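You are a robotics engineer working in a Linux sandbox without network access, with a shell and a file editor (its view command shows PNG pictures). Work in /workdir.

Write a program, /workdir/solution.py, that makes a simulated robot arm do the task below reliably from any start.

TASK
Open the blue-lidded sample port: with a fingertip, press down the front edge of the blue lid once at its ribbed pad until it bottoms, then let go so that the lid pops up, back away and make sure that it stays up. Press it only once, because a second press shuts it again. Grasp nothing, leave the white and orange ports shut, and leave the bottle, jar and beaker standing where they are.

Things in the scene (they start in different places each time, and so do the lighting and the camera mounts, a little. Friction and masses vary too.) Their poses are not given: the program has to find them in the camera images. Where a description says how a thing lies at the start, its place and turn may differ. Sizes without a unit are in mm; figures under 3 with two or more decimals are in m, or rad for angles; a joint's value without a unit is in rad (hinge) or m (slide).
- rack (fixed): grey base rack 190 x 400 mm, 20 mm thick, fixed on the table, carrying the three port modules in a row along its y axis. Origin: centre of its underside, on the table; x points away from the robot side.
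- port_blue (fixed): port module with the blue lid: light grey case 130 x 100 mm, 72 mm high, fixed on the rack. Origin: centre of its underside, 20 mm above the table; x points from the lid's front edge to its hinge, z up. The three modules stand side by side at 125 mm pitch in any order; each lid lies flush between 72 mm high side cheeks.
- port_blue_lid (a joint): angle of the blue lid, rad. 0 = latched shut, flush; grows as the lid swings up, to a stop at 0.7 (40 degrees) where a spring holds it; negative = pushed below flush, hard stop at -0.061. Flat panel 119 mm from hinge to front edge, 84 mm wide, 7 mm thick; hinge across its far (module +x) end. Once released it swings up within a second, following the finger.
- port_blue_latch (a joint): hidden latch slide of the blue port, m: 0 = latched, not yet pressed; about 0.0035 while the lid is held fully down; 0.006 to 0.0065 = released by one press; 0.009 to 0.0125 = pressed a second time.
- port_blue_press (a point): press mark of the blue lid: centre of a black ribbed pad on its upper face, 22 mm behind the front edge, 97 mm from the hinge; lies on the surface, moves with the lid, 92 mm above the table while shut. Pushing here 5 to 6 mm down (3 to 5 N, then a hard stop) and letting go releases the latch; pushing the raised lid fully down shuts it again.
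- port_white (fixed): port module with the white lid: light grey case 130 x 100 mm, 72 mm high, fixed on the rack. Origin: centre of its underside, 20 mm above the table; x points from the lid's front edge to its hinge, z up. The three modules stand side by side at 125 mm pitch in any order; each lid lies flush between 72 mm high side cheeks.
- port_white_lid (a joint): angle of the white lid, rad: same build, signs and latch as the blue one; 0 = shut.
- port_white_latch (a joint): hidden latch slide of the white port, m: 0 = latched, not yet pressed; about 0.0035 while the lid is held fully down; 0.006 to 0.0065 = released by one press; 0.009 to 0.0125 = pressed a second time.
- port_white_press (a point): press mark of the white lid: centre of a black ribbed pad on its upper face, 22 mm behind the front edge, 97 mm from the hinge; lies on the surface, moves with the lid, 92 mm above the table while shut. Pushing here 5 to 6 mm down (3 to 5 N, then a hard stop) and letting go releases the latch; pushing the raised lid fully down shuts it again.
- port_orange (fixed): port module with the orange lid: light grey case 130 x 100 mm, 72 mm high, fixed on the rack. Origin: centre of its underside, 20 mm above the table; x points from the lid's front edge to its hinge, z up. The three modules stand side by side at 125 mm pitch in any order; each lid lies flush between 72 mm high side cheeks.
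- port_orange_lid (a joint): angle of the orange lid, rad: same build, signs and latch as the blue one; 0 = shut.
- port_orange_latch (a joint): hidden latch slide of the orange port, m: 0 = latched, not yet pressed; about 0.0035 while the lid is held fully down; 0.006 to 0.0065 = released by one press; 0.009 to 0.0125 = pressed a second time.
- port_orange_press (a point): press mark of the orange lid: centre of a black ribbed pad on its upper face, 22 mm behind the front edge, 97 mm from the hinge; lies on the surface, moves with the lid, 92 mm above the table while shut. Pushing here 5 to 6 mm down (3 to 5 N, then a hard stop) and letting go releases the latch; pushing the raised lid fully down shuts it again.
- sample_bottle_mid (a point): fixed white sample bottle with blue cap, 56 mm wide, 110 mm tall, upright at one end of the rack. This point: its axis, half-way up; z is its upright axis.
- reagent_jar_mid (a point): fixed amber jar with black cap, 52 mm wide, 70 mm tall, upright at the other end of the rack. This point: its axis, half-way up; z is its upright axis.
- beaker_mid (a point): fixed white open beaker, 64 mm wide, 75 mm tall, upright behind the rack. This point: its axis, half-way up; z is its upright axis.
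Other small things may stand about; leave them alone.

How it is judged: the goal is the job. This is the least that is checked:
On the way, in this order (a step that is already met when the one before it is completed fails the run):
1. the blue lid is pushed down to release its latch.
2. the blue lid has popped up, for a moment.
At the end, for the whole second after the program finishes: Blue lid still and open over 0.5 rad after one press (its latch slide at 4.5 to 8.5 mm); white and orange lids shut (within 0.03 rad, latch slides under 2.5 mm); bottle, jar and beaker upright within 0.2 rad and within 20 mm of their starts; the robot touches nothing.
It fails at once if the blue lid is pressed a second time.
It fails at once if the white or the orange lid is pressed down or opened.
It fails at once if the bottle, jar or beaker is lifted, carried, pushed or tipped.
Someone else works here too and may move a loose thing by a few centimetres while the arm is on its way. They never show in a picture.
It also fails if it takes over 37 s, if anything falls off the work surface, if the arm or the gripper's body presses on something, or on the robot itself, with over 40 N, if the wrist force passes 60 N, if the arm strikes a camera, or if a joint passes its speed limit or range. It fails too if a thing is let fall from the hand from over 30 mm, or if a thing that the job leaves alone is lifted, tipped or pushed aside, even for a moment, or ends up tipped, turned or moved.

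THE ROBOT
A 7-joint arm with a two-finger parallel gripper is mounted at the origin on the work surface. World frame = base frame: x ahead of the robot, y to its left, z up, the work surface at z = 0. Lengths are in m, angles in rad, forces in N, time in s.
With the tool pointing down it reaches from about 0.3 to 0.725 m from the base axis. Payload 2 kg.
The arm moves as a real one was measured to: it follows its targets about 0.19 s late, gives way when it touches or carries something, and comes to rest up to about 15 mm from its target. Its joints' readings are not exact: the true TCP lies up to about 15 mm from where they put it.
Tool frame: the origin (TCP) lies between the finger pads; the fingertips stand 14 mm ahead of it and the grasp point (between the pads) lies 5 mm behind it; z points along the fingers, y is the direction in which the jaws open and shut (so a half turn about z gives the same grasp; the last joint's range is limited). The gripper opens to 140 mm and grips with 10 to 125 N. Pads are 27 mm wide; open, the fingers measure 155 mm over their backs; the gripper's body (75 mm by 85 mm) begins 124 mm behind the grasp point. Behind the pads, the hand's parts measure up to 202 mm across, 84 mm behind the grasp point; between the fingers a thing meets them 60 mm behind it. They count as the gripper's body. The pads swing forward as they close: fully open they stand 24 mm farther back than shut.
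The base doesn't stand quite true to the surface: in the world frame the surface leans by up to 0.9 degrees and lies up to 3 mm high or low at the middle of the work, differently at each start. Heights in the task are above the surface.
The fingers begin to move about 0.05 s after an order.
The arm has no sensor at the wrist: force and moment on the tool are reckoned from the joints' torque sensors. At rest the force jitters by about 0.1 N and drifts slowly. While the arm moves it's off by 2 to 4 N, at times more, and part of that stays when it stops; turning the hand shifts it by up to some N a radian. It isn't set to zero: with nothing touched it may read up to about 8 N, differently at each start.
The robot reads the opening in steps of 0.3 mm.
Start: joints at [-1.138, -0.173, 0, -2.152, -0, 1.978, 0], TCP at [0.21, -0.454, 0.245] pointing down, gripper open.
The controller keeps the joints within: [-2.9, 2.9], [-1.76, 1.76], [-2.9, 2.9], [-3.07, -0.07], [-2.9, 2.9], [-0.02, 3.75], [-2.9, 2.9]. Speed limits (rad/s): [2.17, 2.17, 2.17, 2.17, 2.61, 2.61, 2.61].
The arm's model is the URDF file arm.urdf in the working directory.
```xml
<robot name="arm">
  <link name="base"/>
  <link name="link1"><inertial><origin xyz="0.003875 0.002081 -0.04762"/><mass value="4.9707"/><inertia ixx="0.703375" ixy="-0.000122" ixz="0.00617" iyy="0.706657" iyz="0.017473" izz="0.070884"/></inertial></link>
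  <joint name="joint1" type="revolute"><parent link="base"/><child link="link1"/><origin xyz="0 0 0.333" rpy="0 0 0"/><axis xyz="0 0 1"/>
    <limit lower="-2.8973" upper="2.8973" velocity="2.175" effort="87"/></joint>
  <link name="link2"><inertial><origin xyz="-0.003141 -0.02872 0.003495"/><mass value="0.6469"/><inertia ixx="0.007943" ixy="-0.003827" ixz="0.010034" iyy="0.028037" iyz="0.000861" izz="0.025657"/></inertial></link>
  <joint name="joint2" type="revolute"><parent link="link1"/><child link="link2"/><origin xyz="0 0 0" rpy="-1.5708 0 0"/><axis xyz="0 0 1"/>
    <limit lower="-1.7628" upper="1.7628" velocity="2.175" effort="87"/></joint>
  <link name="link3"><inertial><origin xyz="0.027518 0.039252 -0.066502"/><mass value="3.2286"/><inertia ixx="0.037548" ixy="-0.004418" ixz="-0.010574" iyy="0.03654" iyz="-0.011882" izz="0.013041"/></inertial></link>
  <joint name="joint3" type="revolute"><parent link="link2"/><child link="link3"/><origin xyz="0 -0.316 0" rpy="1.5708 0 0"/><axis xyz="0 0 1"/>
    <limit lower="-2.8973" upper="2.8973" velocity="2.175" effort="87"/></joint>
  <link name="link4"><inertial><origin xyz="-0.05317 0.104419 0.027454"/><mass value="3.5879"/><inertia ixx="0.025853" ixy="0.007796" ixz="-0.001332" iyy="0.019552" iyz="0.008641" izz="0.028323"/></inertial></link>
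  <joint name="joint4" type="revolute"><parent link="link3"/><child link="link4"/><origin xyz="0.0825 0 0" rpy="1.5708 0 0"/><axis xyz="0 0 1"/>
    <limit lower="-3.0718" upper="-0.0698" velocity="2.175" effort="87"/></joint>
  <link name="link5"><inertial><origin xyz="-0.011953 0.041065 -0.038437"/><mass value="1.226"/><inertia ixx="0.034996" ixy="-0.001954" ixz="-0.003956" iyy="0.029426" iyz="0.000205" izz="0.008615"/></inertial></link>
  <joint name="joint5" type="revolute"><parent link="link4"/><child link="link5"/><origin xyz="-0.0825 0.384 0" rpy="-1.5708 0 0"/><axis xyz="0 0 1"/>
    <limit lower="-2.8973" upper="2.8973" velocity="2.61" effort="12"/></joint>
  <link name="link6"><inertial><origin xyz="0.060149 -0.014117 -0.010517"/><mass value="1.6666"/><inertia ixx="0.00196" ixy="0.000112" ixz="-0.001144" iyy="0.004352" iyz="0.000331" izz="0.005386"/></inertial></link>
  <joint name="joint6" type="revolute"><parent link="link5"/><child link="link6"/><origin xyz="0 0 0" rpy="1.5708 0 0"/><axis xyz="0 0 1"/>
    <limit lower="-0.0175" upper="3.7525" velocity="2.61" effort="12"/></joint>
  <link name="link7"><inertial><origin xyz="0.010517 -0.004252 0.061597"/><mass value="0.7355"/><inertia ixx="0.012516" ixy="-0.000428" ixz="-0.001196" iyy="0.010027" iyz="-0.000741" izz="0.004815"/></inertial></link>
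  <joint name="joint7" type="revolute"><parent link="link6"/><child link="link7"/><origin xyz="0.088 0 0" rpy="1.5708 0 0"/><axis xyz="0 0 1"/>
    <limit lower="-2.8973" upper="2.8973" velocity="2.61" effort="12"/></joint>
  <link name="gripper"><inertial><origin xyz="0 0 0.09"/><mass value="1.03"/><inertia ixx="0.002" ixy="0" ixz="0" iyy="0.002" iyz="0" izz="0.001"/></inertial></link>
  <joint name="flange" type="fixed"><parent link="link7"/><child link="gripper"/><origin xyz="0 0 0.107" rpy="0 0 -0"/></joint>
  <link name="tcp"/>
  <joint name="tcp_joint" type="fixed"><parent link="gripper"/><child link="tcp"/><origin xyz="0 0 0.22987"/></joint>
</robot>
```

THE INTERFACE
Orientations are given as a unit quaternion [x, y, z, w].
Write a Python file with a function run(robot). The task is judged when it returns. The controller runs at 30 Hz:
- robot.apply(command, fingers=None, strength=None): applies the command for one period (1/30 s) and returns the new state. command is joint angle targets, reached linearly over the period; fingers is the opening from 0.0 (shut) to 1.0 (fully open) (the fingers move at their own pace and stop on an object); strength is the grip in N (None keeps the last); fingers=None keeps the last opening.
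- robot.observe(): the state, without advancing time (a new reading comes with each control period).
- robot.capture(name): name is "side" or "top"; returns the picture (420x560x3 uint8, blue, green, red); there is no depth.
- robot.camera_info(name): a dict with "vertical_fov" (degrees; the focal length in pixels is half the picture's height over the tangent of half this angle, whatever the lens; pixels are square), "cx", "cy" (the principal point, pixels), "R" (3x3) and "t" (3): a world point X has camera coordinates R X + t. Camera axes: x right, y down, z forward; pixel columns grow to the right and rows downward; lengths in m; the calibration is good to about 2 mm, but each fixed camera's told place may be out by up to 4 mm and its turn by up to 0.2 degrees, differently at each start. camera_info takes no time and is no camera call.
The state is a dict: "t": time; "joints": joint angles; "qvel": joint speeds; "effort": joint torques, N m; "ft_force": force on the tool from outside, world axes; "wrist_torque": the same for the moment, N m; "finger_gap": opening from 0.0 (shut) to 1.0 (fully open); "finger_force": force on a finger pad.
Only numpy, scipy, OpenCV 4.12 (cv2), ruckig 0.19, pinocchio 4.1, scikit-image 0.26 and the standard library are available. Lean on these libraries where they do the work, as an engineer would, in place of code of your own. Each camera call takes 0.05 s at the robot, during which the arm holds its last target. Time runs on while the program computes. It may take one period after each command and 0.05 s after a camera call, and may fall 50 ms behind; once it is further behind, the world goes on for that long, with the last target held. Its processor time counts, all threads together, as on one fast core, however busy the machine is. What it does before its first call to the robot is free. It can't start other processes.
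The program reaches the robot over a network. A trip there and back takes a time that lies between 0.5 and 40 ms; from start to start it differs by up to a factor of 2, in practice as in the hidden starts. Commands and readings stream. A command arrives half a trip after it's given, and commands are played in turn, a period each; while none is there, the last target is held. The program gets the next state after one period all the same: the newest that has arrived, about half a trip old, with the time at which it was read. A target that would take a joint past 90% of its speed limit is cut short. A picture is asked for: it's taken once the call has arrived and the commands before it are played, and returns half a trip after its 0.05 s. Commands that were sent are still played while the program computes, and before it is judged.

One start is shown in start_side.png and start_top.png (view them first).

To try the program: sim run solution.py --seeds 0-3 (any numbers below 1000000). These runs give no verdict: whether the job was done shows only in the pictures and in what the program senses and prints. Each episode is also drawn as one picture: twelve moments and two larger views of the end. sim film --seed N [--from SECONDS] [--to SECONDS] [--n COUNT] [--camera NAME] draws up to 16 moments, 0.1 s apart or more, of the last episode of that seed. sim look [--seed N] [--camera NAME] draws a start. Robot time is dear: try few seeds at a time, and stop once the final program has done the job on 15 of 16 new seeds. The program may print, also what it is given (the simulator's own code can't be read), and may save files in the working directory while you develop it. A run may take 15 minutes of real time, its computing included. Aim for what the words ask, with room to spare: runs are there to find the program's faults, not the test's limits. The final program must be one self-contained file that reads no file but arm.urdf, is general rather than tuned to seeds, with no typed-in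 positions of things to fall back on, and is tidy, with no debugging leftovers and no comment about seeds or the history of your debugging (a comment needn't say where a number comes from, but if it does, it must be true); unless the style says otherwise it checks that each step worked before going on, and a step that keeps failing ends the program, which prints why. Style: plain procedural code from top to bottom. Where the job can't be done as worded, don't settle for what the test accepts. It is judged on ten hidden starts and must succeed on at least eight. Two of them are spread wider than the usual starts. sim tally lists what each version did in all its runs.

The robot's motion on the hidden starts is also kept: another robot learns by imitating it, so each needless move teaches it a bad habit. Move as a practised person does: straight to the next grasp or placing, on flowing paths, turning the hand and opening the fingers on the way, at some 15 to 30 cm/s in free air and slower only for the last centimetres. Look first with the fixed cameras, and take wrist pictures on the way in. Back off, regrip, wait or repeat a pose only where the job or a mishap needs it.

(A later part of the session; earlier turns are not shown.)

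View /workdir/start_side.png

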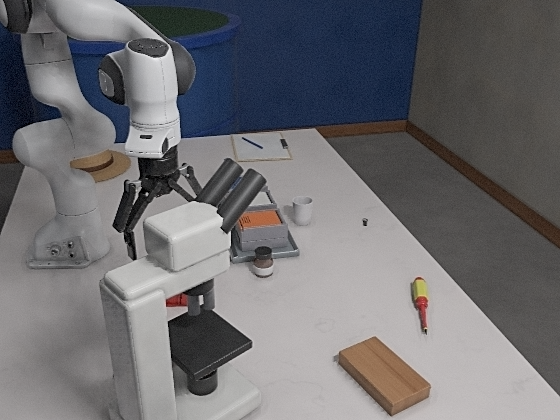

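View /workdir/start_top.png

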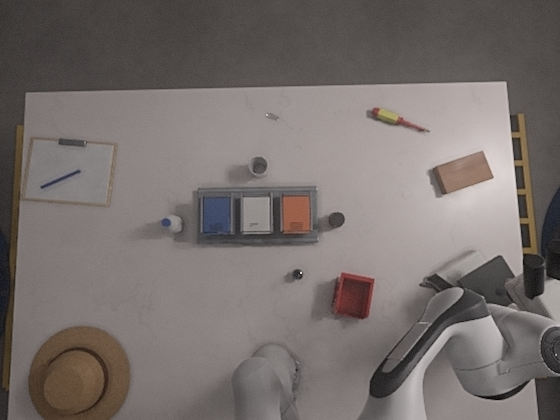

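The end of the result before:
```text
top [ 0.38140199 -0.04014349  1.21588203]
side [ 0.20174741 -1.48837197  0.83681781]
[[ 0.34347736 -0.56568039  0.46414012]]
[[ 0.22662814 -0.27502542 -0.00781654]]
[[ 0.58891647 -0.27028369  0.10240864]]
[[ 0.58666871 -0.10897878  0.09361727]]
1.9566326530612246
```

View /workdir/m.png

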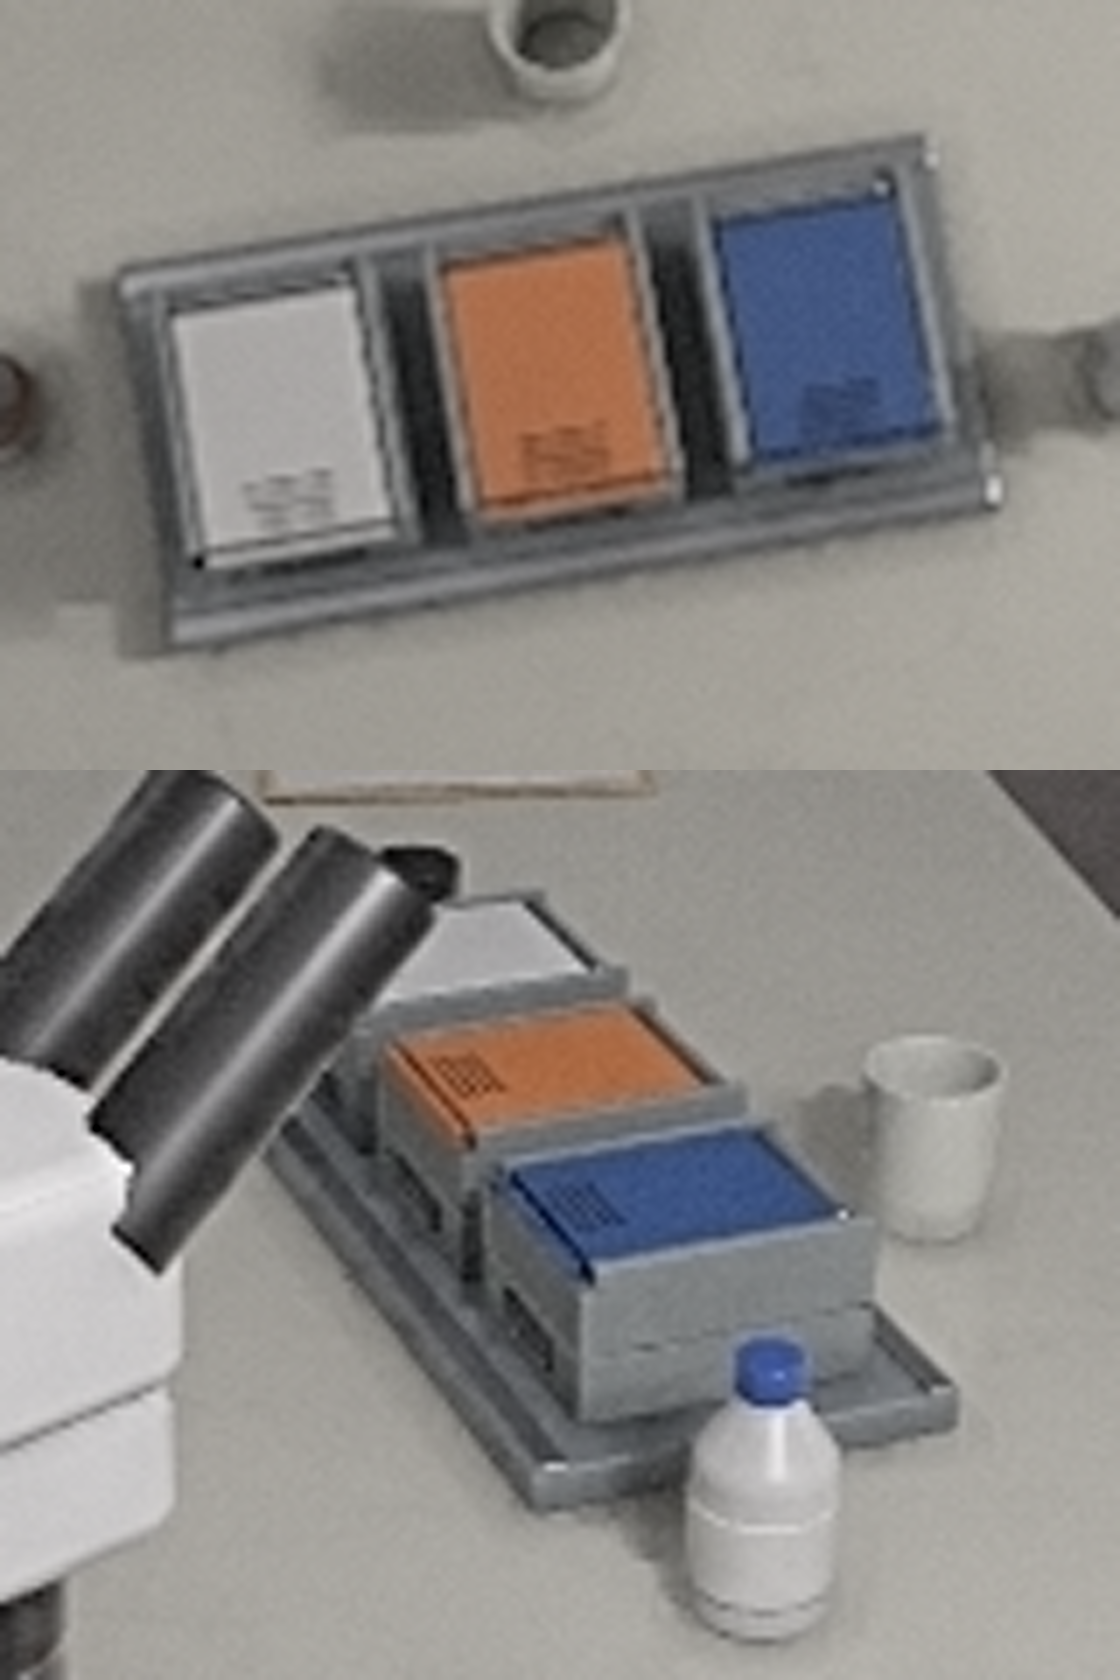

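```bash
cd /workdir; for s in $(seq 24 59); do p=$(sim look --seed $s --camera top | cut -d' ' -f2); cp $p dev/top_$s.png; done
cat > dev/b.py <<E
import cv2,numpy as np,pickle
d=pickle.load(open('dev/probe.pkl','rb'));i=d['top'][0]
f=210/np.tan(np.radians(i['vertical_fov'])/2)
P=np.array([[f,0,i['cx']],[0,f,i['cy']],[0,0,1]])@np.c_[i['R'],i['t']]
H=P@np.array([[.001,0,.2],[0,.001,-.5],[0,0,.092],[0,0,1]])
av={'b':[], 'o':[]}
for s in range(60):
    im=cv2.imread(f'dev/top_{s}.png')
    w=cv2.warpPerspective(im,H,(650,1000),flags=cv2.INTER_LINEAR|cv2.WARP_INVERSE_MAP)
    h=cv2.cvtColor(w,cv2.COLOR_BGR2HSV); o=f'{s:2d} ';C={}
    for n,lo,hi in (('b',(98,70,35),(125,255,255)),('o',(5,90,60),(20,255,255))):
        m=cv2.inRange(h,lo,hi); m=cv2.morphologyEx(m,cv2.MORPH_CLOSE,np.ones((7,7)));m=cv2.morphologyEx(m,cv2.MORPH_OPEN,np.ones((7,7)))
        for c in cv2.findContours(m,0,1)[0]:
            if cv2.contourArea(c)>4000:
                r=cv2.minAreaRect(c);M=cv2.moments(c);C[n]=np.array([M['m10'],M['m01']])/M['m00']
                o+=f"{n} {r[0][0]+200:.0f} {r[0][1]-500:4.0f} {max(r[1]):.0f}x{min(r[1]):.0f} A{cv2.contourArea(c):.0f} {h[int(r[0][1]),int(r[0][0])]} | "
    v=C['b']-C['o'];L=np.hypot(*v);v=v/L*np.sign(v[1]);u=np.array([v[1],-v[0]])
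    print(o,round(L),round(np.degrees(np.arctan2(u[1],u[0]))))
    for n in C: av[n].append(cv2.warpAffine(w,np.c_[u,v,C[n]-80*u-60*v],(161,121),flags=cv2.INTER_LINEAR|cv2.WARP_INVERSE_MAP))
a=np.vstack([np.mean(av[n],0) for n in av]).astype(np.uint8)
a=cv2.resize(a,None,fx=5,fy=5);cv2.line(a,(int(42.5*5+2),0),(int(42.5*5+2),1300),(0,255,0));cv2.imwrite('m.png',a)
E
python dev/b.py
```

View /workdir/m.png

```text
 0 b 595 -109 116x86 A9542 [110 121 133] | o 575   15 118x86 A9574 [ 11 144 172] |  125 9
 1 b 491   22 110x85 A8936 [110 117 135] | o 445  136 117x87 A9344 [ 10 150 155] |  123 21
 2 b 602   30 114x84 A9040 [111 126  95] | o 562  -86 120x86 A9668 [ 11 153 157] |  123 -19
 3 b 569  -44 113x83 A8856 [111 101 119] | o 583 -166 116x85 A9273 [ 10 147 168] |  123 6
 4 b 636   42 112x82 A8508 [111  96 120] | o 623 -200 114x84 A9205 [  9 148 167] |  243 -3
 5 b 595   36 116x87 A9490 [110 125  90] | o 547  -78 117x87 A9602 [  9 151 133] |  123 -23
 6 b 537 -228 103x79 A7156 [112  84  97] | o 522 -107 118x85 A9304 [ 10 134 143] |  123 7
 7 b 552  268 120x85 A9482 [112 102 113] | o 511  151 121x86 A9640 [ 10 137 158] |  124 -20
 8 b 446  128 119x86 A9419 [111 118  91] | o 431  251 119x88 A9761 [ 11 150 136] |  125 7
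 9 b 515   37 112x83 A8842 [111 117 126] | o 528  -84 114x86 A9369 [ 10 147 189] |  122 6
10 b 547 -143 114x83 A9008 [111 113 111] | o 604  -35 119x85 A9324 [  9 140 146] |  122 -28
11 b 561   24 112x82 A8587 [111 110 127] | o 528 -217 118x85 A9188 [  9 148 186] |  243 -7
12 b 501   15 115x85 A9152 [110 115 115] | o 603  243 118x87 A9604 [ 10 145 167] |  249 -24
13 b 506  158 111x82 A8576 [112 104  91] | o 484   37 114x84 A8900 [ 10 137 136] |  123 -10
14 b 613  -91 112x85 A9160 [111 114 123] | o 547   14 119x87 A9550 [ 10 153 142] |  124 31
15 b 465  -42 102x73 A6540 [112  82 106] | o 539   55 111x85 A8883 [  8 133 152] |  122 -38
16 b 610 -140 113x85 A9082 [112 121 105] | o 600  -19 114x84 A9052 [  9 149 128] |  122 4
17 b 542   19 112x82 A8455 [111  97 108] | o 556 -229 115x84 A8982 [  8 129 166] |  248 3
18 b 495   22 116x84 A9124 [111 118  80] | o 520  142 117x86 A9440 [ 10 153 128] |  122 -11
19 b 549   86 110x81 A8173 [111  94 103] | o 535  208 113x85 A9060 [  8 134 141] |  124 5
20 b 571   23 114x85 A9266 [111 121 101] | o 601  -96 114x86 A9416 [ 11 148 155] |  123 14
21 b 543  -59 112x83 A8616 [112  99 119] | o 584   59 120x87 A9355 [  9 131 152] |  125 -20
22 b 648 -164 116x86 A9480 [111 106 128] | o 540   63 121x88 A9948 [ 11 141 170] |  251 26
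23 b 510  -91 119x84 A9292 [110 124 107] | o 523   30 118x85 A9367 [  9 148 150] |  122 -6
24 b 406 -213 115x85 A8508 [112 103 114] | o 517    8 119x86 A9565 [  9 132 149] |  246 -27
25 b 431 -248 108x80 A7822 [111  83 107] | o 532  -27 111x83 A8491 [  8 128 153] |  243 -24
26 b 521 -247 110x81 A8275 [111  97 126] | o 552 -130 118x84 A9168 [ 10 137 173] |  121 -16
27 b 468 -112 119x85 A9358 [111 128  98] | o 525  127 118x87 A9652 [  9 145 139] |  245 -13
28 b 551   21 119x84 A9276 [110 110 109] | o 610  128 118x86 A9490 [  9 137 164] |  122 -28
29 b 591   20 116x85 A9312 [111 119 118] | o 552 -228 123x87 A9913 [ 10 149 180] |  250 -9
30 b 468  -57 113x84 A9024 [111 107 117] | o 490   65 117x87 A9473 [ 10 141 159] |  124 -11
31 b 486 -266 111x81 A8303 [110 110 128] | o 488  -24 116x83 A9146 [  9 151 171] |  242 0
32 b 637   55 114x84 A9119 [109 110 116] | o 634  -69 117x85 A9648 [ 11 146 168] |  125 -1
33 b 582   41 117x86 A9536 [110 121 118] | o 576  166 118x88 A9843 [  9 141 161] |  126 3
34 b 494   63 106x75 A7122 [113  88  96] | o 484  -59 112x83 A8708 [  9 134 145] |  121 -5
35 b 499 -122 109x81 A8004 [112  88 110] | o 464   -2 115x86 A9341 [  8 135 161] |  125 16
36 b 551 -140 114x84 A9081 [111 107 114] | o 554 -263 111x84 A8879 [ 10 132 159] |  123 2
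37 b 473  101 115x85 A9276 [110 110  95] | o 464  -23 122x88 A9988 [ 11 153 142] |  125 -4
38 b 518 -316 113x81 A8538 [112 104 115] | o 536  -71 112x84 A8862 [ 10 136 135] |  245 -4
39 b 500   90 116x83 A8954 [110 117 107] | o 522  -30 114x86 A9226 [  9 147 158] |  122 10
40 b 473 -120 110x83 A8596 [112 102 108] | o 609   85 119x85 A9432 [  9 140 151] |  245 -34
Traceback (most recent call last):
  File "/workdir/dev/b.py", line 17, in <module>
    v=C['b']-C['o'];L=np.hypot(*v);v=v/L*np.sign(v[1]);u=np.array([v[1],-v[0]])
      ~^^^^^
KeyError: 'b'
```

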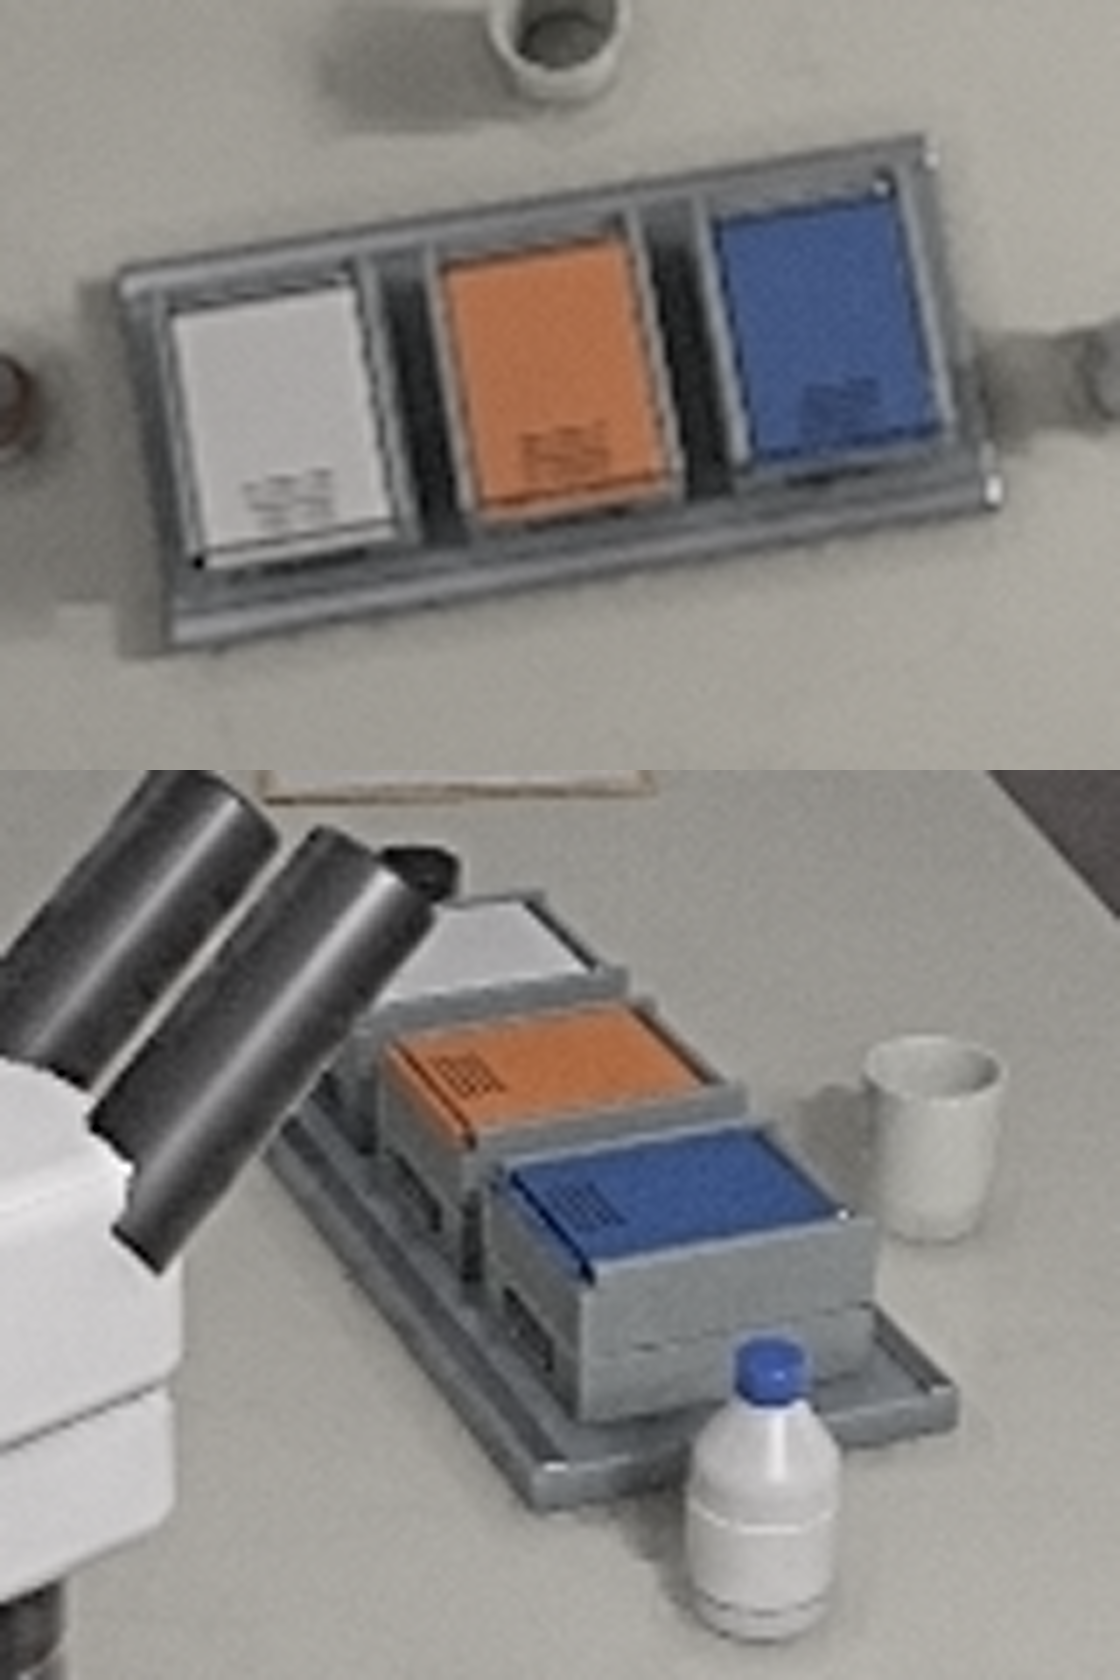

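```bash
cd /workdir; python -c "
import cv2,numpy as np
im=[cv2.resize(cv2.imread(f'dev/top_{i}.png')[120:290,150:410],None,fx=3,fy=3) for i in (41,15,6,34,24,38)]
cv2.imwrite('m.png',np.vstack([np.hstack(im[i:i+2]) for i in (0,2,4)]))
for s in range(60):
    l=cv2.cvtColor(cv2.medianBlur(cv2.imread(f'dev/top_{s}.png')[130:270,150:410],15),cv2.COLOR_BGR2Lab).astype(int)-128
    print(s,l[...,2].min(),np.median(l[...,2]),l[...,2].max(),end=' | ')
"
```

View /workdir/m.png

```text
0 -27 4.0 30 | 1 -26 1.0 28 | 2 -22 2.0 31 | 3 -21 1.0 29 | 4 -19 4.0 40 | 5 -20 1.0 24 | 6 -15 1.0 23 | 7 -20 1.0 34 | 8 -19 2.0 27 | 9 -25 3.0 32 | 10 -22 1.0 24 | 11 -23 2.0 33 | 12 -22 1.0 30 | 13 -18 2.0 23 | 14 -24 -1.0 26 | 15 -16 3.0 23 | 16 -23 0.0 33 | 17 -18 1.0 23 | 18 -17 1.0 24 | 19 -17 3.0 30 | 20 -22 0.0 28 | 21 -21 2.0 29 | 22 -23 0.0 29 | 23 -22 0.0 26 | 24 -21 0.0 30 | 25 -18 -1.0 21 | 26 -21 2.0 31 | 27 -22 0.0 24 | 28 -21 0.0 40 | 29 -24 1.0 31 | 30 -21 3.0 26 | 31 -24 3.0 37 | 32 -20 3.0 29 | 33 -23 0.0 26 | 34 -16 0.0 28 | 35 -17 2.0 24 | 36 -22 -1.0 24 | 37 -18 2.0 27 | 38 -22 0.0 25 | 39 -22 2.0 29 | 40 -20 2.0 24 | 41 -14 1.0 16 | 42 -15 0.0 22 | 43 -23 1.0 27 | 44 -27 1.0 29 | 45 -22 2.0 25 | 46 -24 2.0 29 | 47 -20 3.0 28 | 48 -21 1.0 28 | 49 -18 0.0 24 | 50 -24 1.0 25 | 51 -21 1.0 36 | 52 -21 2.0 30 | 53 -16 1.0 26 | 54 -22 1.0 25 | 55 -20 2.0 24 | 56 -25 3.0 30 | 57 -21 0.0 27 | 58 -18 1.0 34 | 59 -22 2.0 29 |
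```

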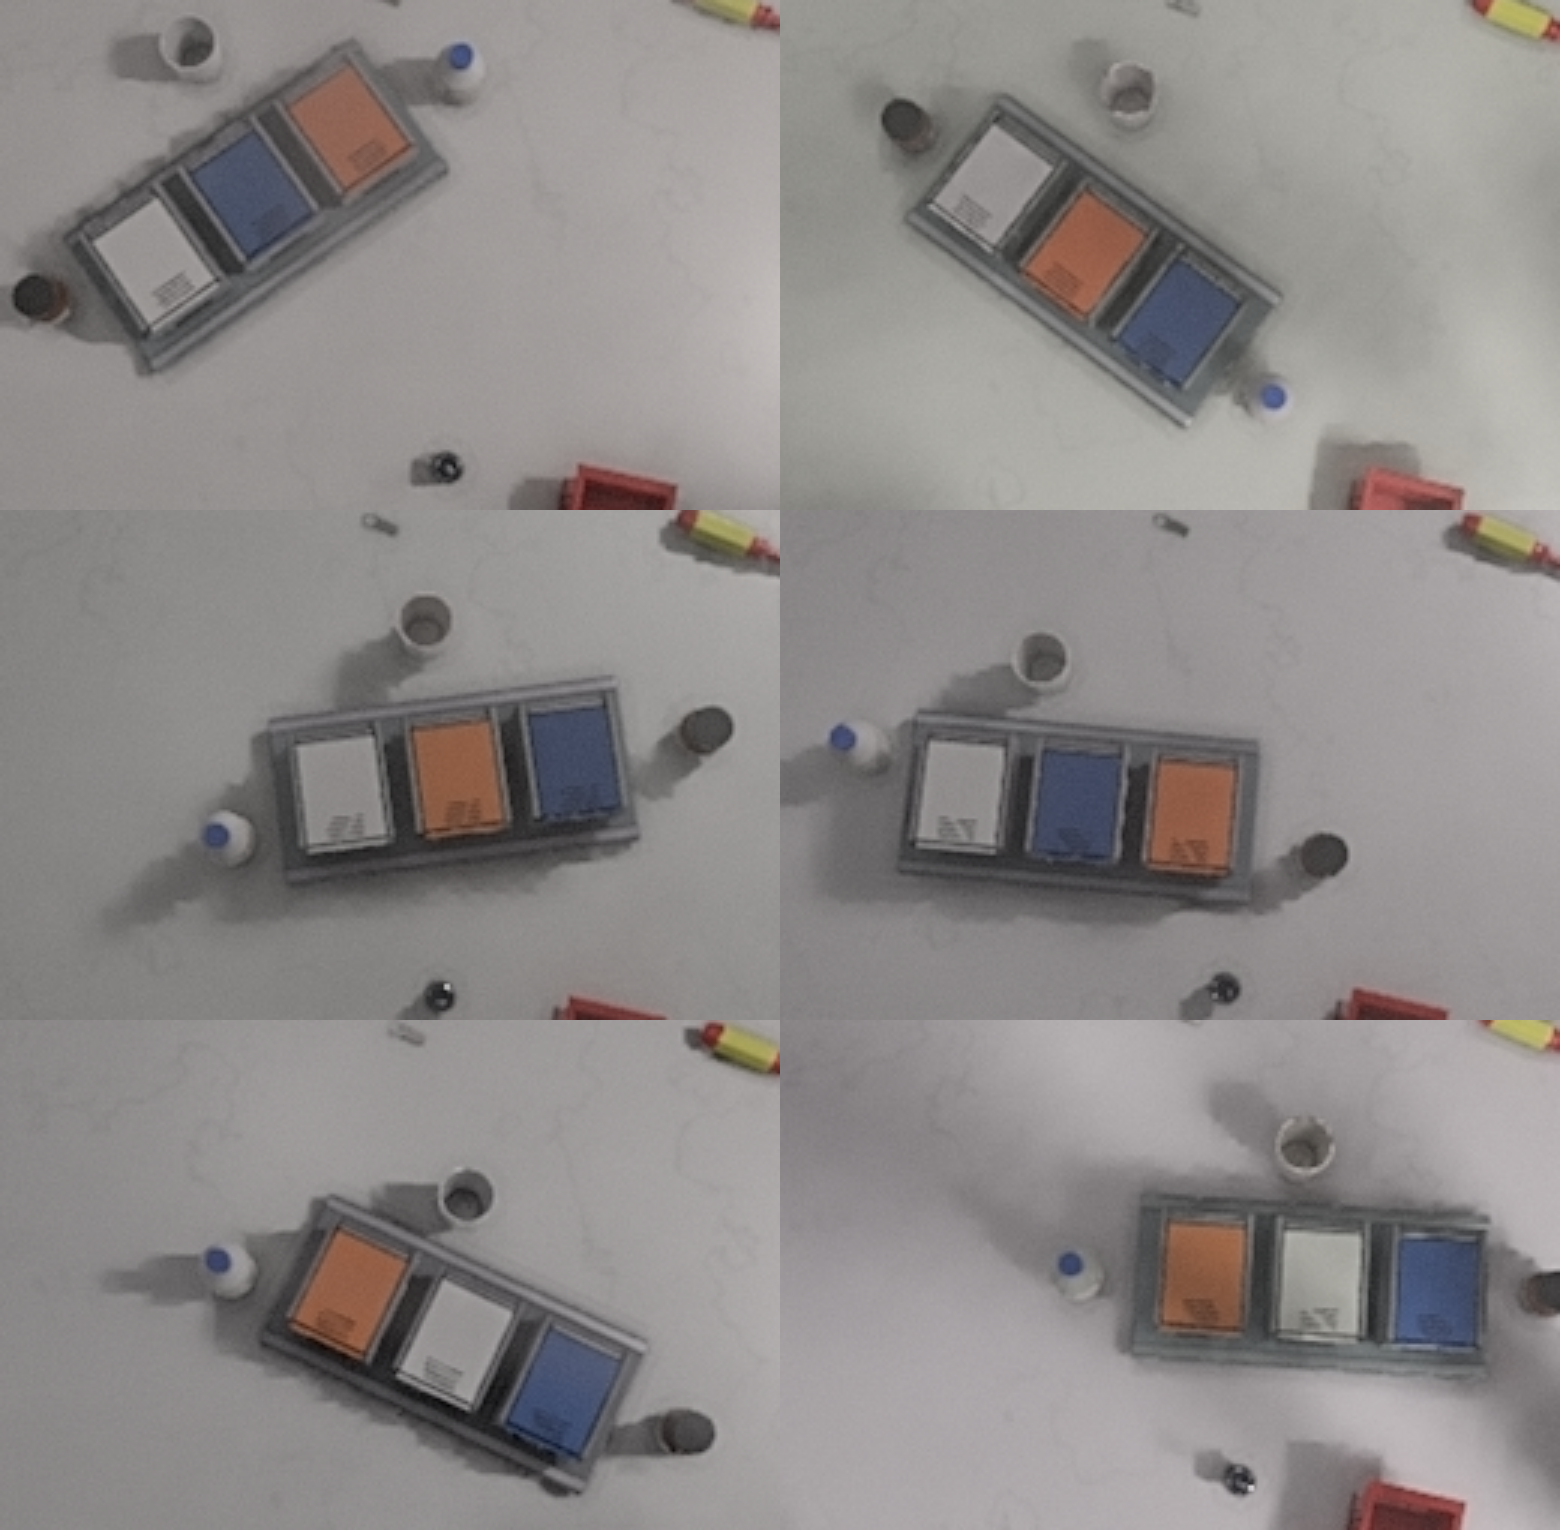

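```bash
cd /workdir; cat > dev/b.py <<E
import cv2,numpy as np,pickle,time
from scipy import ndimage
d=pickle.load(open('dev/probe.pkl','rb'));i=d['top'][0]
f=210/np.tan(np.radians(i['vertical_fov'])/2)
P=np.array([[f,0,i['cx']],[0,f,i['cy']],[0,0,1]])@np.c_[i['R'],i['t']]
H=P@np.array([[.002,0,.2],[0,.002,-.55],[0,0,.092],[0,0,1]])
av={'b':[], 'o':[]}
for s in range(60):
    im=cv2.imread(f'dev/top_{s}.png')
    w=cv2.warpPerspective(im,H,(330,550),flags=cv2.INTER_LINEAR|cv2.WARP_INVERSE_MAP)
    b=cv2.cvtColor(w,cv2.COLOR_BGR2Lab)[...,2].astype(np.float32); b=cv2.GaussianBlur(b-np.median(b),(0,0),1); o=f'{s:2d} ';C={}
    for n,t in (('b',-b),('o',b)):
        lab,k=ndimage.label(t>6)
        for j in np.flatnonzero(np.bincount(lab.ravel())>1200)[1:]:
            m=lab==j; m=(m&(t>np.percentile(t[m],75)/2)).astype(np.uint8)
            c=max(cv2.findContours(m,0,1)[0],key=cv2.contourArea)
            r=cv2.minAreaRect(c);M=cv2.moments(c)
            if abs(max(r[1])*2-119)<15 and abs(min(r[1])*2-84)<12: C[n]=np.array([M['m10'],M['m01']])/M['m00']
            else: o+='X'
            o+=f"{n} {r[0][0]*2+200:.0f} {r[0][1]*2-550:4.0f} {max(r[1])*2:.0f}x{min(r[1])*2:.0f} A{cv2.contourArea(c)*4:.0f} | "
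    v=C['b']-C['o'];L=np.hypot(*v);v=v/L*np.sign(v[1]);u=np.array([v[1],-v[0]])
    print(o,round(2*L),round(np.degrees(np.arctan2(u[1],u[0]))))
    for n in C: av[n].append(cv2.warpAffine(w,np.c_[u/2,v/2,C[n]-40*u-30*v],(161,121),flags=cv2.INTER_LINEAR|cv2.WARP_INVERSE_MAP))
a=np.vstack([np.mean(av[n],0) for n in av]).astype(np.uint8)
a=cv2.resize(a,None,fx=4,fy=4)
for x in (20.5,42.5,139.5): cv2.line(a,(int(x*4+2),0),(int(x*4+2),1300),(0,255,0))
cv2.imwrite('avg.png',a)
E
python dev/b.py
```

View /workdir/avg.png

```text
 0 b 594 -109 117x87 A9630 | Xo 244 -258 111x110 A10242 | o 574   15 112x82 A8584 |  125 9
 1 b 490   23 111x85 A8874 | Xo 246 -265 110x105 A9976 | o 447  137 110x82 A8490 |  122 21
 2 b 603   30 114x85 A9156 | Xo 244 -248 110x108 A9824 | o 563  -86 110x80 A8328 |  122 -19
 3 b 568  -44 116x85 A9290 | Xo 251 -275 121x106 A11074 | o 582 -166 111x82 A8508 |  122 6
 4 b 635   42 118x87 A9662 | Xo 239 -268 106x101 A8950 | o 622 -200 107x79 A7972 |  243 -3
 5 b 595   36 116x86 A9366 | Xo 250 -258 120x108 A11094 | o 547  -78 112x82 A8638 |  124 -23
 6 b 539 -230 114x84 A9008 | Xo 237 -254 103x101 A5946 | o 524 -107 112x83 A8706 |  124 7
 7 b 554  267 118x87 A9624 | Xo 239 -275 111x104 A9464 | o 511  151 114x82 A8780 |  124 -20
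 8 b 448  128 118x87 A9478 | Xo 241 -244 109x108 A9870 | o 433  252 111x82 A8546 |  125 7
 9 b 515   37 113x84 A8980 | Xo 247 -263 114x109 A10628 | o 527  -84 109x81 A8326 |  122 6
10 b 547 -143 114x84 A9090 | o 605  -36 110x81 A8438 |  122 -29
11 b 561   25 113x83 A8746 | Xo 789 -408 88x37 A2552 | Xo 245 -276 109x108 A9882 | o 531 -217 110x82 A8344 |  243 -7
12 b 501   16 114x85 A9122 | Xo 244 -253 110x107 A9894 | o 603  242 112x83 A8792 |  249 -24
13 b 505  159 114x85 A9108 | Xo 248 -265 116x103 A8142 | o 485   37 109x81 A8226 |  123 -10
14 b 613  -91 113x83 A8922 | Xo 808 -400 88x38 A2626 | o 549   15 113x84 A8922 |  124 31
15 b 465  -42 114x85 A9136 | Xo 249 -271 120x103 A8336 | o 539   56 108x82 A8316 |  122 -37
16 b 610 -141 111x83 A8698 | Xo 789 -407 84x37 A2508 | Xo 241 -281 109x104 A9422 | o 599  -19 112x82 A8610 |  123 5
17 b 541   18 116x86 A9372 | Xo 244 -275 113x105 A10096 | o 555 -229 111x82 A8524 |  248 3
18 b 496   22 115x84 A9020 | Xo 806 -421 87x37 A2528 | o 520  142 111x82 A8488 |  122 -11
19 b 548   86 115x87 A9346 | Xo 242 -250 103x102 A8862 | o 535  208 110x81 A8320 |  123 6
20 b 570   23 115x85 A9184 | o 600  -96 111x81 A8564 |  123 14
21 b 543  -59 116x85 A9290 | Xo 242 -253 106x103 A9286 | o 586   58 112x84 A8844 |  125 -20
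22 b 648 -164 116x87 A9560 | Xo 244 -283 113x109 A10420 | o 541   63 115x84 A9046 |  251 25
23 b 513  -91 113x82 A8744 | Xo 251 -252 122x105 A11140 | o 524   30 110x83 A8518 | Xo 665  503 210x90 A4418 |  122 -5
24 b 410 -214 114x85 A9076 | o 518    7 114x83 A8982 |  246 -26
25 b 431 -248 115x83 A8928 | Xo 818 -387 84x37 A2524 | o 531  -26 112x83 A8558 |  244 -24
26 b 520 -247 114x84 A8910 | Xo 246 -260 115x105 A10354 | o 553 -130 110x80 A8294 |  121 -16
27 b 470 -112 113x84 A8996 | Xo 253 -266 125x109 A11846 | o 526  126 112x82 A8654 |  245 -13
28 b 554   19 114x84 A9004 | Xo 236 -272 111x98 A8806 | o 611  127 112x83 A8684 |  122 -28
29 b 591   19 116x85 A9318 | Xo 809 -420 87x38 A2644 | Xo 245 -289 112x110 A10528 | o 554 -228 114x83 A8860 | Xo 621  500 205x89 A4970 |  250 -8
30 b 467  -57 116x87 A9448 | Xo 795 -391 83x38 A2510 | o 490   65 111x82 A8560 |  124 -11
Traceback (most recent call last):
  File "/workdir/dev/b.py", line 21, in <module>
    v=C['b']-C['o'];L=np.hypot(*v);v=v/L*np.sign(v[1]);u=np.array([v[1],-v[0]])
             ~^^^^^
KeyError: 'o'
```

```text
The path /workdir/avg.png does not exist. Please provide a valid path.
```

```bash
cd /workdir; cat > solution.py <<'E'
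"""Open the blue push-to-release sample port with one press of the shut fingertips."""
import cv2
import numpy as np
import pinocchio as pin
from ruckig import InputParameter, Ruckig, Trajectory
from scipy import ndimage
from scipy.interpolate import BPoly

cv2.setNumThreads(1)

# Ports
LID_LENGTH = 0.119
LID_WIDTH = 0.084
LID_HEIGHT = 0.092
PAD_FROM_HINGE = 0.097
PORT_PITCH = 0.125

# Plan view of the work area at lid height
PLAN_CORNER = np.array([0.2, -0.55])
PLAN_CELL = 0.002
PLAN_SIZE = (330, 550)

# Robot
PERIOD = 1 / 30
LAG = 0.19
TIP_AHEAD_OF_TCP = 0.014
UP = np.array([0.0, 0.0, 1.0])
MODEL = pin.buildModelFromUrdf("arm.urdf")
DATA = MODEL.createData()
TCP = MODEL.getFrameId("tcp")

# Motion
TRAVEL_SPEED = 0.27
PRESS_SPEED = 0.025
PRESS_START_HEIGHT = 0.035
PRESS_MAX_DEPTH = 0.05
BOTTOM_FORCE = 11.0


def projection_matrix(info, image):
    focal = image.shape[0] / 2 / np.tan(np.radians(info["vertical_fov"]) / 2)
    intrinsics = np.array([[focal, 0, info["cx"]], [0, focal, info["cy"]], [0, 0, 1]])
    return intrinsics @ np.column_stack([info["R"], info["t"]])


def blueness(image):
    """Blue (+) against yellow (-), relative to the picture's overall tint."""
    yellow = cv2.cvtColor(image, cv2.COLOR_BGR2Lab)[..., 2].astype(np.float32)
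    return np.median(yellow[::4, ::4]) - yellow


def lid_centres(colour):
    """World positions of the lid-sized patches in a plan view of colour strength."""
    centres = []
    for level in (5, 8, 12):
        labels, _ = ndimage.label(colour > level)
        areas = np.bincount(labels.ravel())[1:] * PLAN_CELL**2
        for label in 1 + np.flatnonzero(areas > 0.6 * LID_LENGTH * LID_WIDTH):
            patch = labels == label
            patch &= colour > 0.4 * np.percentile(colour[patch], 75)
            outlines, _ = cv2.findContours(patch.astype(np.uint8), cv2.RETR_EXTERNAL, cv2.CHAIN_APPROX_SIMPLE)
            outline = max(outlines, key=cv2.contourArea)
            cell, sides, _ = cv2.minAreaRect(outline)
            lid_sized = np.allclose(np.sort(sides) * PLAN_CELL, [LID_WIDTH, LID_LENGTH], atol=0.014)
            rectangular = cv2.contourArea(outline) > 0.82 * np.prod(sides)
            centre = np.append(PLAN_CORNER + PLAN_CELL * np.array(cell), LID_HEIGHT)
            if lid_sized and rectangular and all(np.linalg.norm(centre - c) > 0.02 for c in centres):
                centres.append(centre)
    return centres


def find_blue_port(image, projection):
    """The blue lid's press mark and its direction to the hinge, or None if not seen."""
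    plan_to_world = np.array([[PLAN_CELL, 0, PLAN_CORNER[0]], [0, PLAN_CELL, PLAN_CORNER[1]],
                              [0, 0, LID_HEIGHT], [0, 0, 1]])
    plan = cv2.warpPerspective(image, projection @ plan_to_world, PLAN_SIZE,
                               flags=cv2.INTER_LINEAR | cv2.WARP_INVERSE_MAP)
    colour = cv2.GaussianBlur(blueness(plan), (0, 0), 1)
    oranges = lid_centres(-colour)
    for blue in lid_centres(colour):
        for orange in oranges:
            # The orange lid lies one or two places along the row, which gives the rack's turn.
            spacing = np.linalg.norm(orange - blue)
            if min(abs(spacing - PORT_PITCH), abs(spacing - 2 * PORT_PITCH)) < 0.015:
                ahead = np.cross(orange - blue, UP) / spacing
                ahead *= np.sign(ahead[0])
                return blue - (PAD_FROM_HINGE - LID_LENGTH / 2) * ahead, ahead
    return None


def tip_pose(joints):
    """Position of the shut fingertips and heading of the tool's x axis."""
    pin.framesForwardKinematics(MODEL, DATA, np.asarray(joints))
    pose = DATA.oMf[TCP]
    return pose.act(TIP_AHEAD_OF_TCP * UP), np.arctan2(pose.rotation[1, 0], pose.rotation[0, 0])


def solve_joints(joints, tip, heading):
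    """Joint angles near the given ones that put the fingertips at tip, pointing down."""
    goal = pin.SE3(pin.rpy.rpyToMatrix(np.pi, 0, heading), tip + TIP_AHEAD_OF_TCP * UP)
    for _ in range(20):
        pin.framesForwardKinematics(MODEL, DATA, joints)
        error = pin.log6(DATA.oMf[TCP].actInv(goal)).vector
        if np.linalg.norm(error) < 1e-5:
            break
        jacobian = pin.computeFrameJacobian(MODEL, DATA, joints, TCP)
        step = jacobian.T @ np.linalg.solve(jacobian @ jacobian.T + 1e-4 * np.eye(6), error)
        joints = np.clip(joints + step, MODEL.lowerPositionLimit + 0.05, MODEL.upperPositionLimit - 0.05)
    return joints


def timed_curve(control_points, end_speed=0.0):
    """Points along a Bezier curve, one per period, and the share of its length covered at each."""
    curve = BPoly(np.array(control_points)[:, None, :], [0, 1])
    knots = np.linspace(0, 1, 400)
    arc = np.append(0, np.cumsum(np.linalg.norm(np.diff(curve(knots), axis=0), axis=1)))
    limits = InputParameter(1)
    limits.target_position, limits.target_velocity = [arc[-1]], [end_speed]
    limits.max_velocity, limits.max_acceleration, limits.max_jerk = [TRAVEL_SPEED], [0.6], [3.0]
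    profile = Trajectory(1)
    Ruckig(1).calculate(limits, profile)
    times = np.linspace(0, profile.duration, int(np.ceil(profile.duration / PERIOD)) + 1)[1:]
    covered = np.array([profile.at_time(t)[0][0] for t in times])
    return curve(np.interp(covered, arc, knots)), covered / arc[-1]
E
cat > dev/b.py <<E
import cv2,numpy as np,pickle,time,sys
sys.path.insert(0,'.');import solution as S
d=pickle.load(open('dev/probe.pkl','rb'));P=S.projection_matrix(*d['top'])
av=[]
for s in range(60):
    im=cv2.imread(f'dev/top_{s}.png');t=time.time();r=S.find_blue_port(im,P);t=time.time()-t
    if r is None: print(s,'NONE');continue
    p,u=r;v=np.cross(S.UP,u);print(s,(p[:2]*1000).round(),round(np.degrees(np.arctan2(u[1],u[0]))),round(t,3),end=' | ')
    H=P@np.vstack([np.c_[u/5000,v/5000,p-.05*u-.06*v],[0,0,1]])
    av.append(cv2.warpPerspective(im,H,(850,600),flags=17))
a=np.clip(np.mean(av,0)*1.8,0,255).astype(np.uint8)
for x in (28,50,147): cv2.line(a,(x*5,0),(x*5,600),(0,255,0))
cv2.line(a,(0,300),(850,300),(0,255,0));cv2.imwrite('avg.png',a)
E
python dev/b.py
```

View /workdir/avg.png

```text
0 [ 557. -115.] 9 0.114 | 1 [455.   9.] 20 0.015 | 2 [567.  42.] -19 0.014 | 3 [531. -48.] 6 0.014 | 4 [597.  45.] -3 0.013 | 5 [560.  51.] -23 0.015 | 6 [ 502. -235.] 7 0.013 | 7 [519. 280.] -20 0.014 | 8 [411. 123.] 7 0.012 | 9 [477.  33.] 6 0.014 | 10 [ 513. -125.] -28 0.012 | 11 [523.  29.] -7 0.013 | 12 [466.  31.] -24 0.013 | 13 [468. 165.] -10 0.013 | 14 [ 581. -111.] 31 0.012 | 15 [435. -20.] -37 0.013 | 16 [ 572. -144.] 5 0.013 | 17 [503.  16.] 3 0.014 | 18 [459.  29.] -11 0.012 | 19 [510.  82.] 6 0.013 | 20 [534.  13.] 14 0.013 | 21 [507. -46.] -20 0.014 | 22 [ 614. -180.] 25 0.013 | 23 [475. -88.] -5 0.015 | 24 [ 376. -198.] -26 0.012 | 25 [ 397. -233.] -24 0.013 | 26 [ 484. -237.] -16 0.012 | 27 [ 434. -104.] -13 0.013 | 28 [520.  37.] -28 0.013 | 29 [553.  25.] -8 0.014 | 30 [430. -50.] -11 0.011 | 31 [ 451. -265.] 0 0.013 | 32 [598.  57.] -1 0.013 | 33 [544.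  39.] 3 0.014 | 34 [458.  66.] -6 0.013 | 35 [ 464. -133.] 17 0.014 | 36 [ 513. -142.] 2 0.014 | 37 [435. 104.] -4 0.015 | 38 [ 479. -312.] -4 0.013 | 39 [464.  83.] 10 0.014 | 40 [441. -98.] -34 0.013 | 41 [572.  89.] 35 0.015 | 42 [548.  -6.] -9 0.014 | 43 [ 532. -125.] -4 0.015 | 44 [ 457. -131.] 1 0.014 | 45 [ 512. -244.] 1 0.015 | 46 [ 494. -171.] -18 0.016 | 47 [454. -37.] -9 0.013 | 48 [491.  55.] 34 0.014 | 49 [455. -66.] 14 0.013 | 50 [516.   2.] 12 0.014 | 51 [ 473. -185.] -3 0.013 | 52 [500.  75.] -12 0.013 | 53 [592. 266.] 1 0.012 | 54 [547. -55.] 11 0.012 | 55 [533. 286.] 0 0.012 | 56 [458.  22.] 15 0.012 | 57 [561.  18.] -6 0.012 | 58 [474. 164.] 13 0.011 | 59 [495. 237.] -11 0.012 |
```

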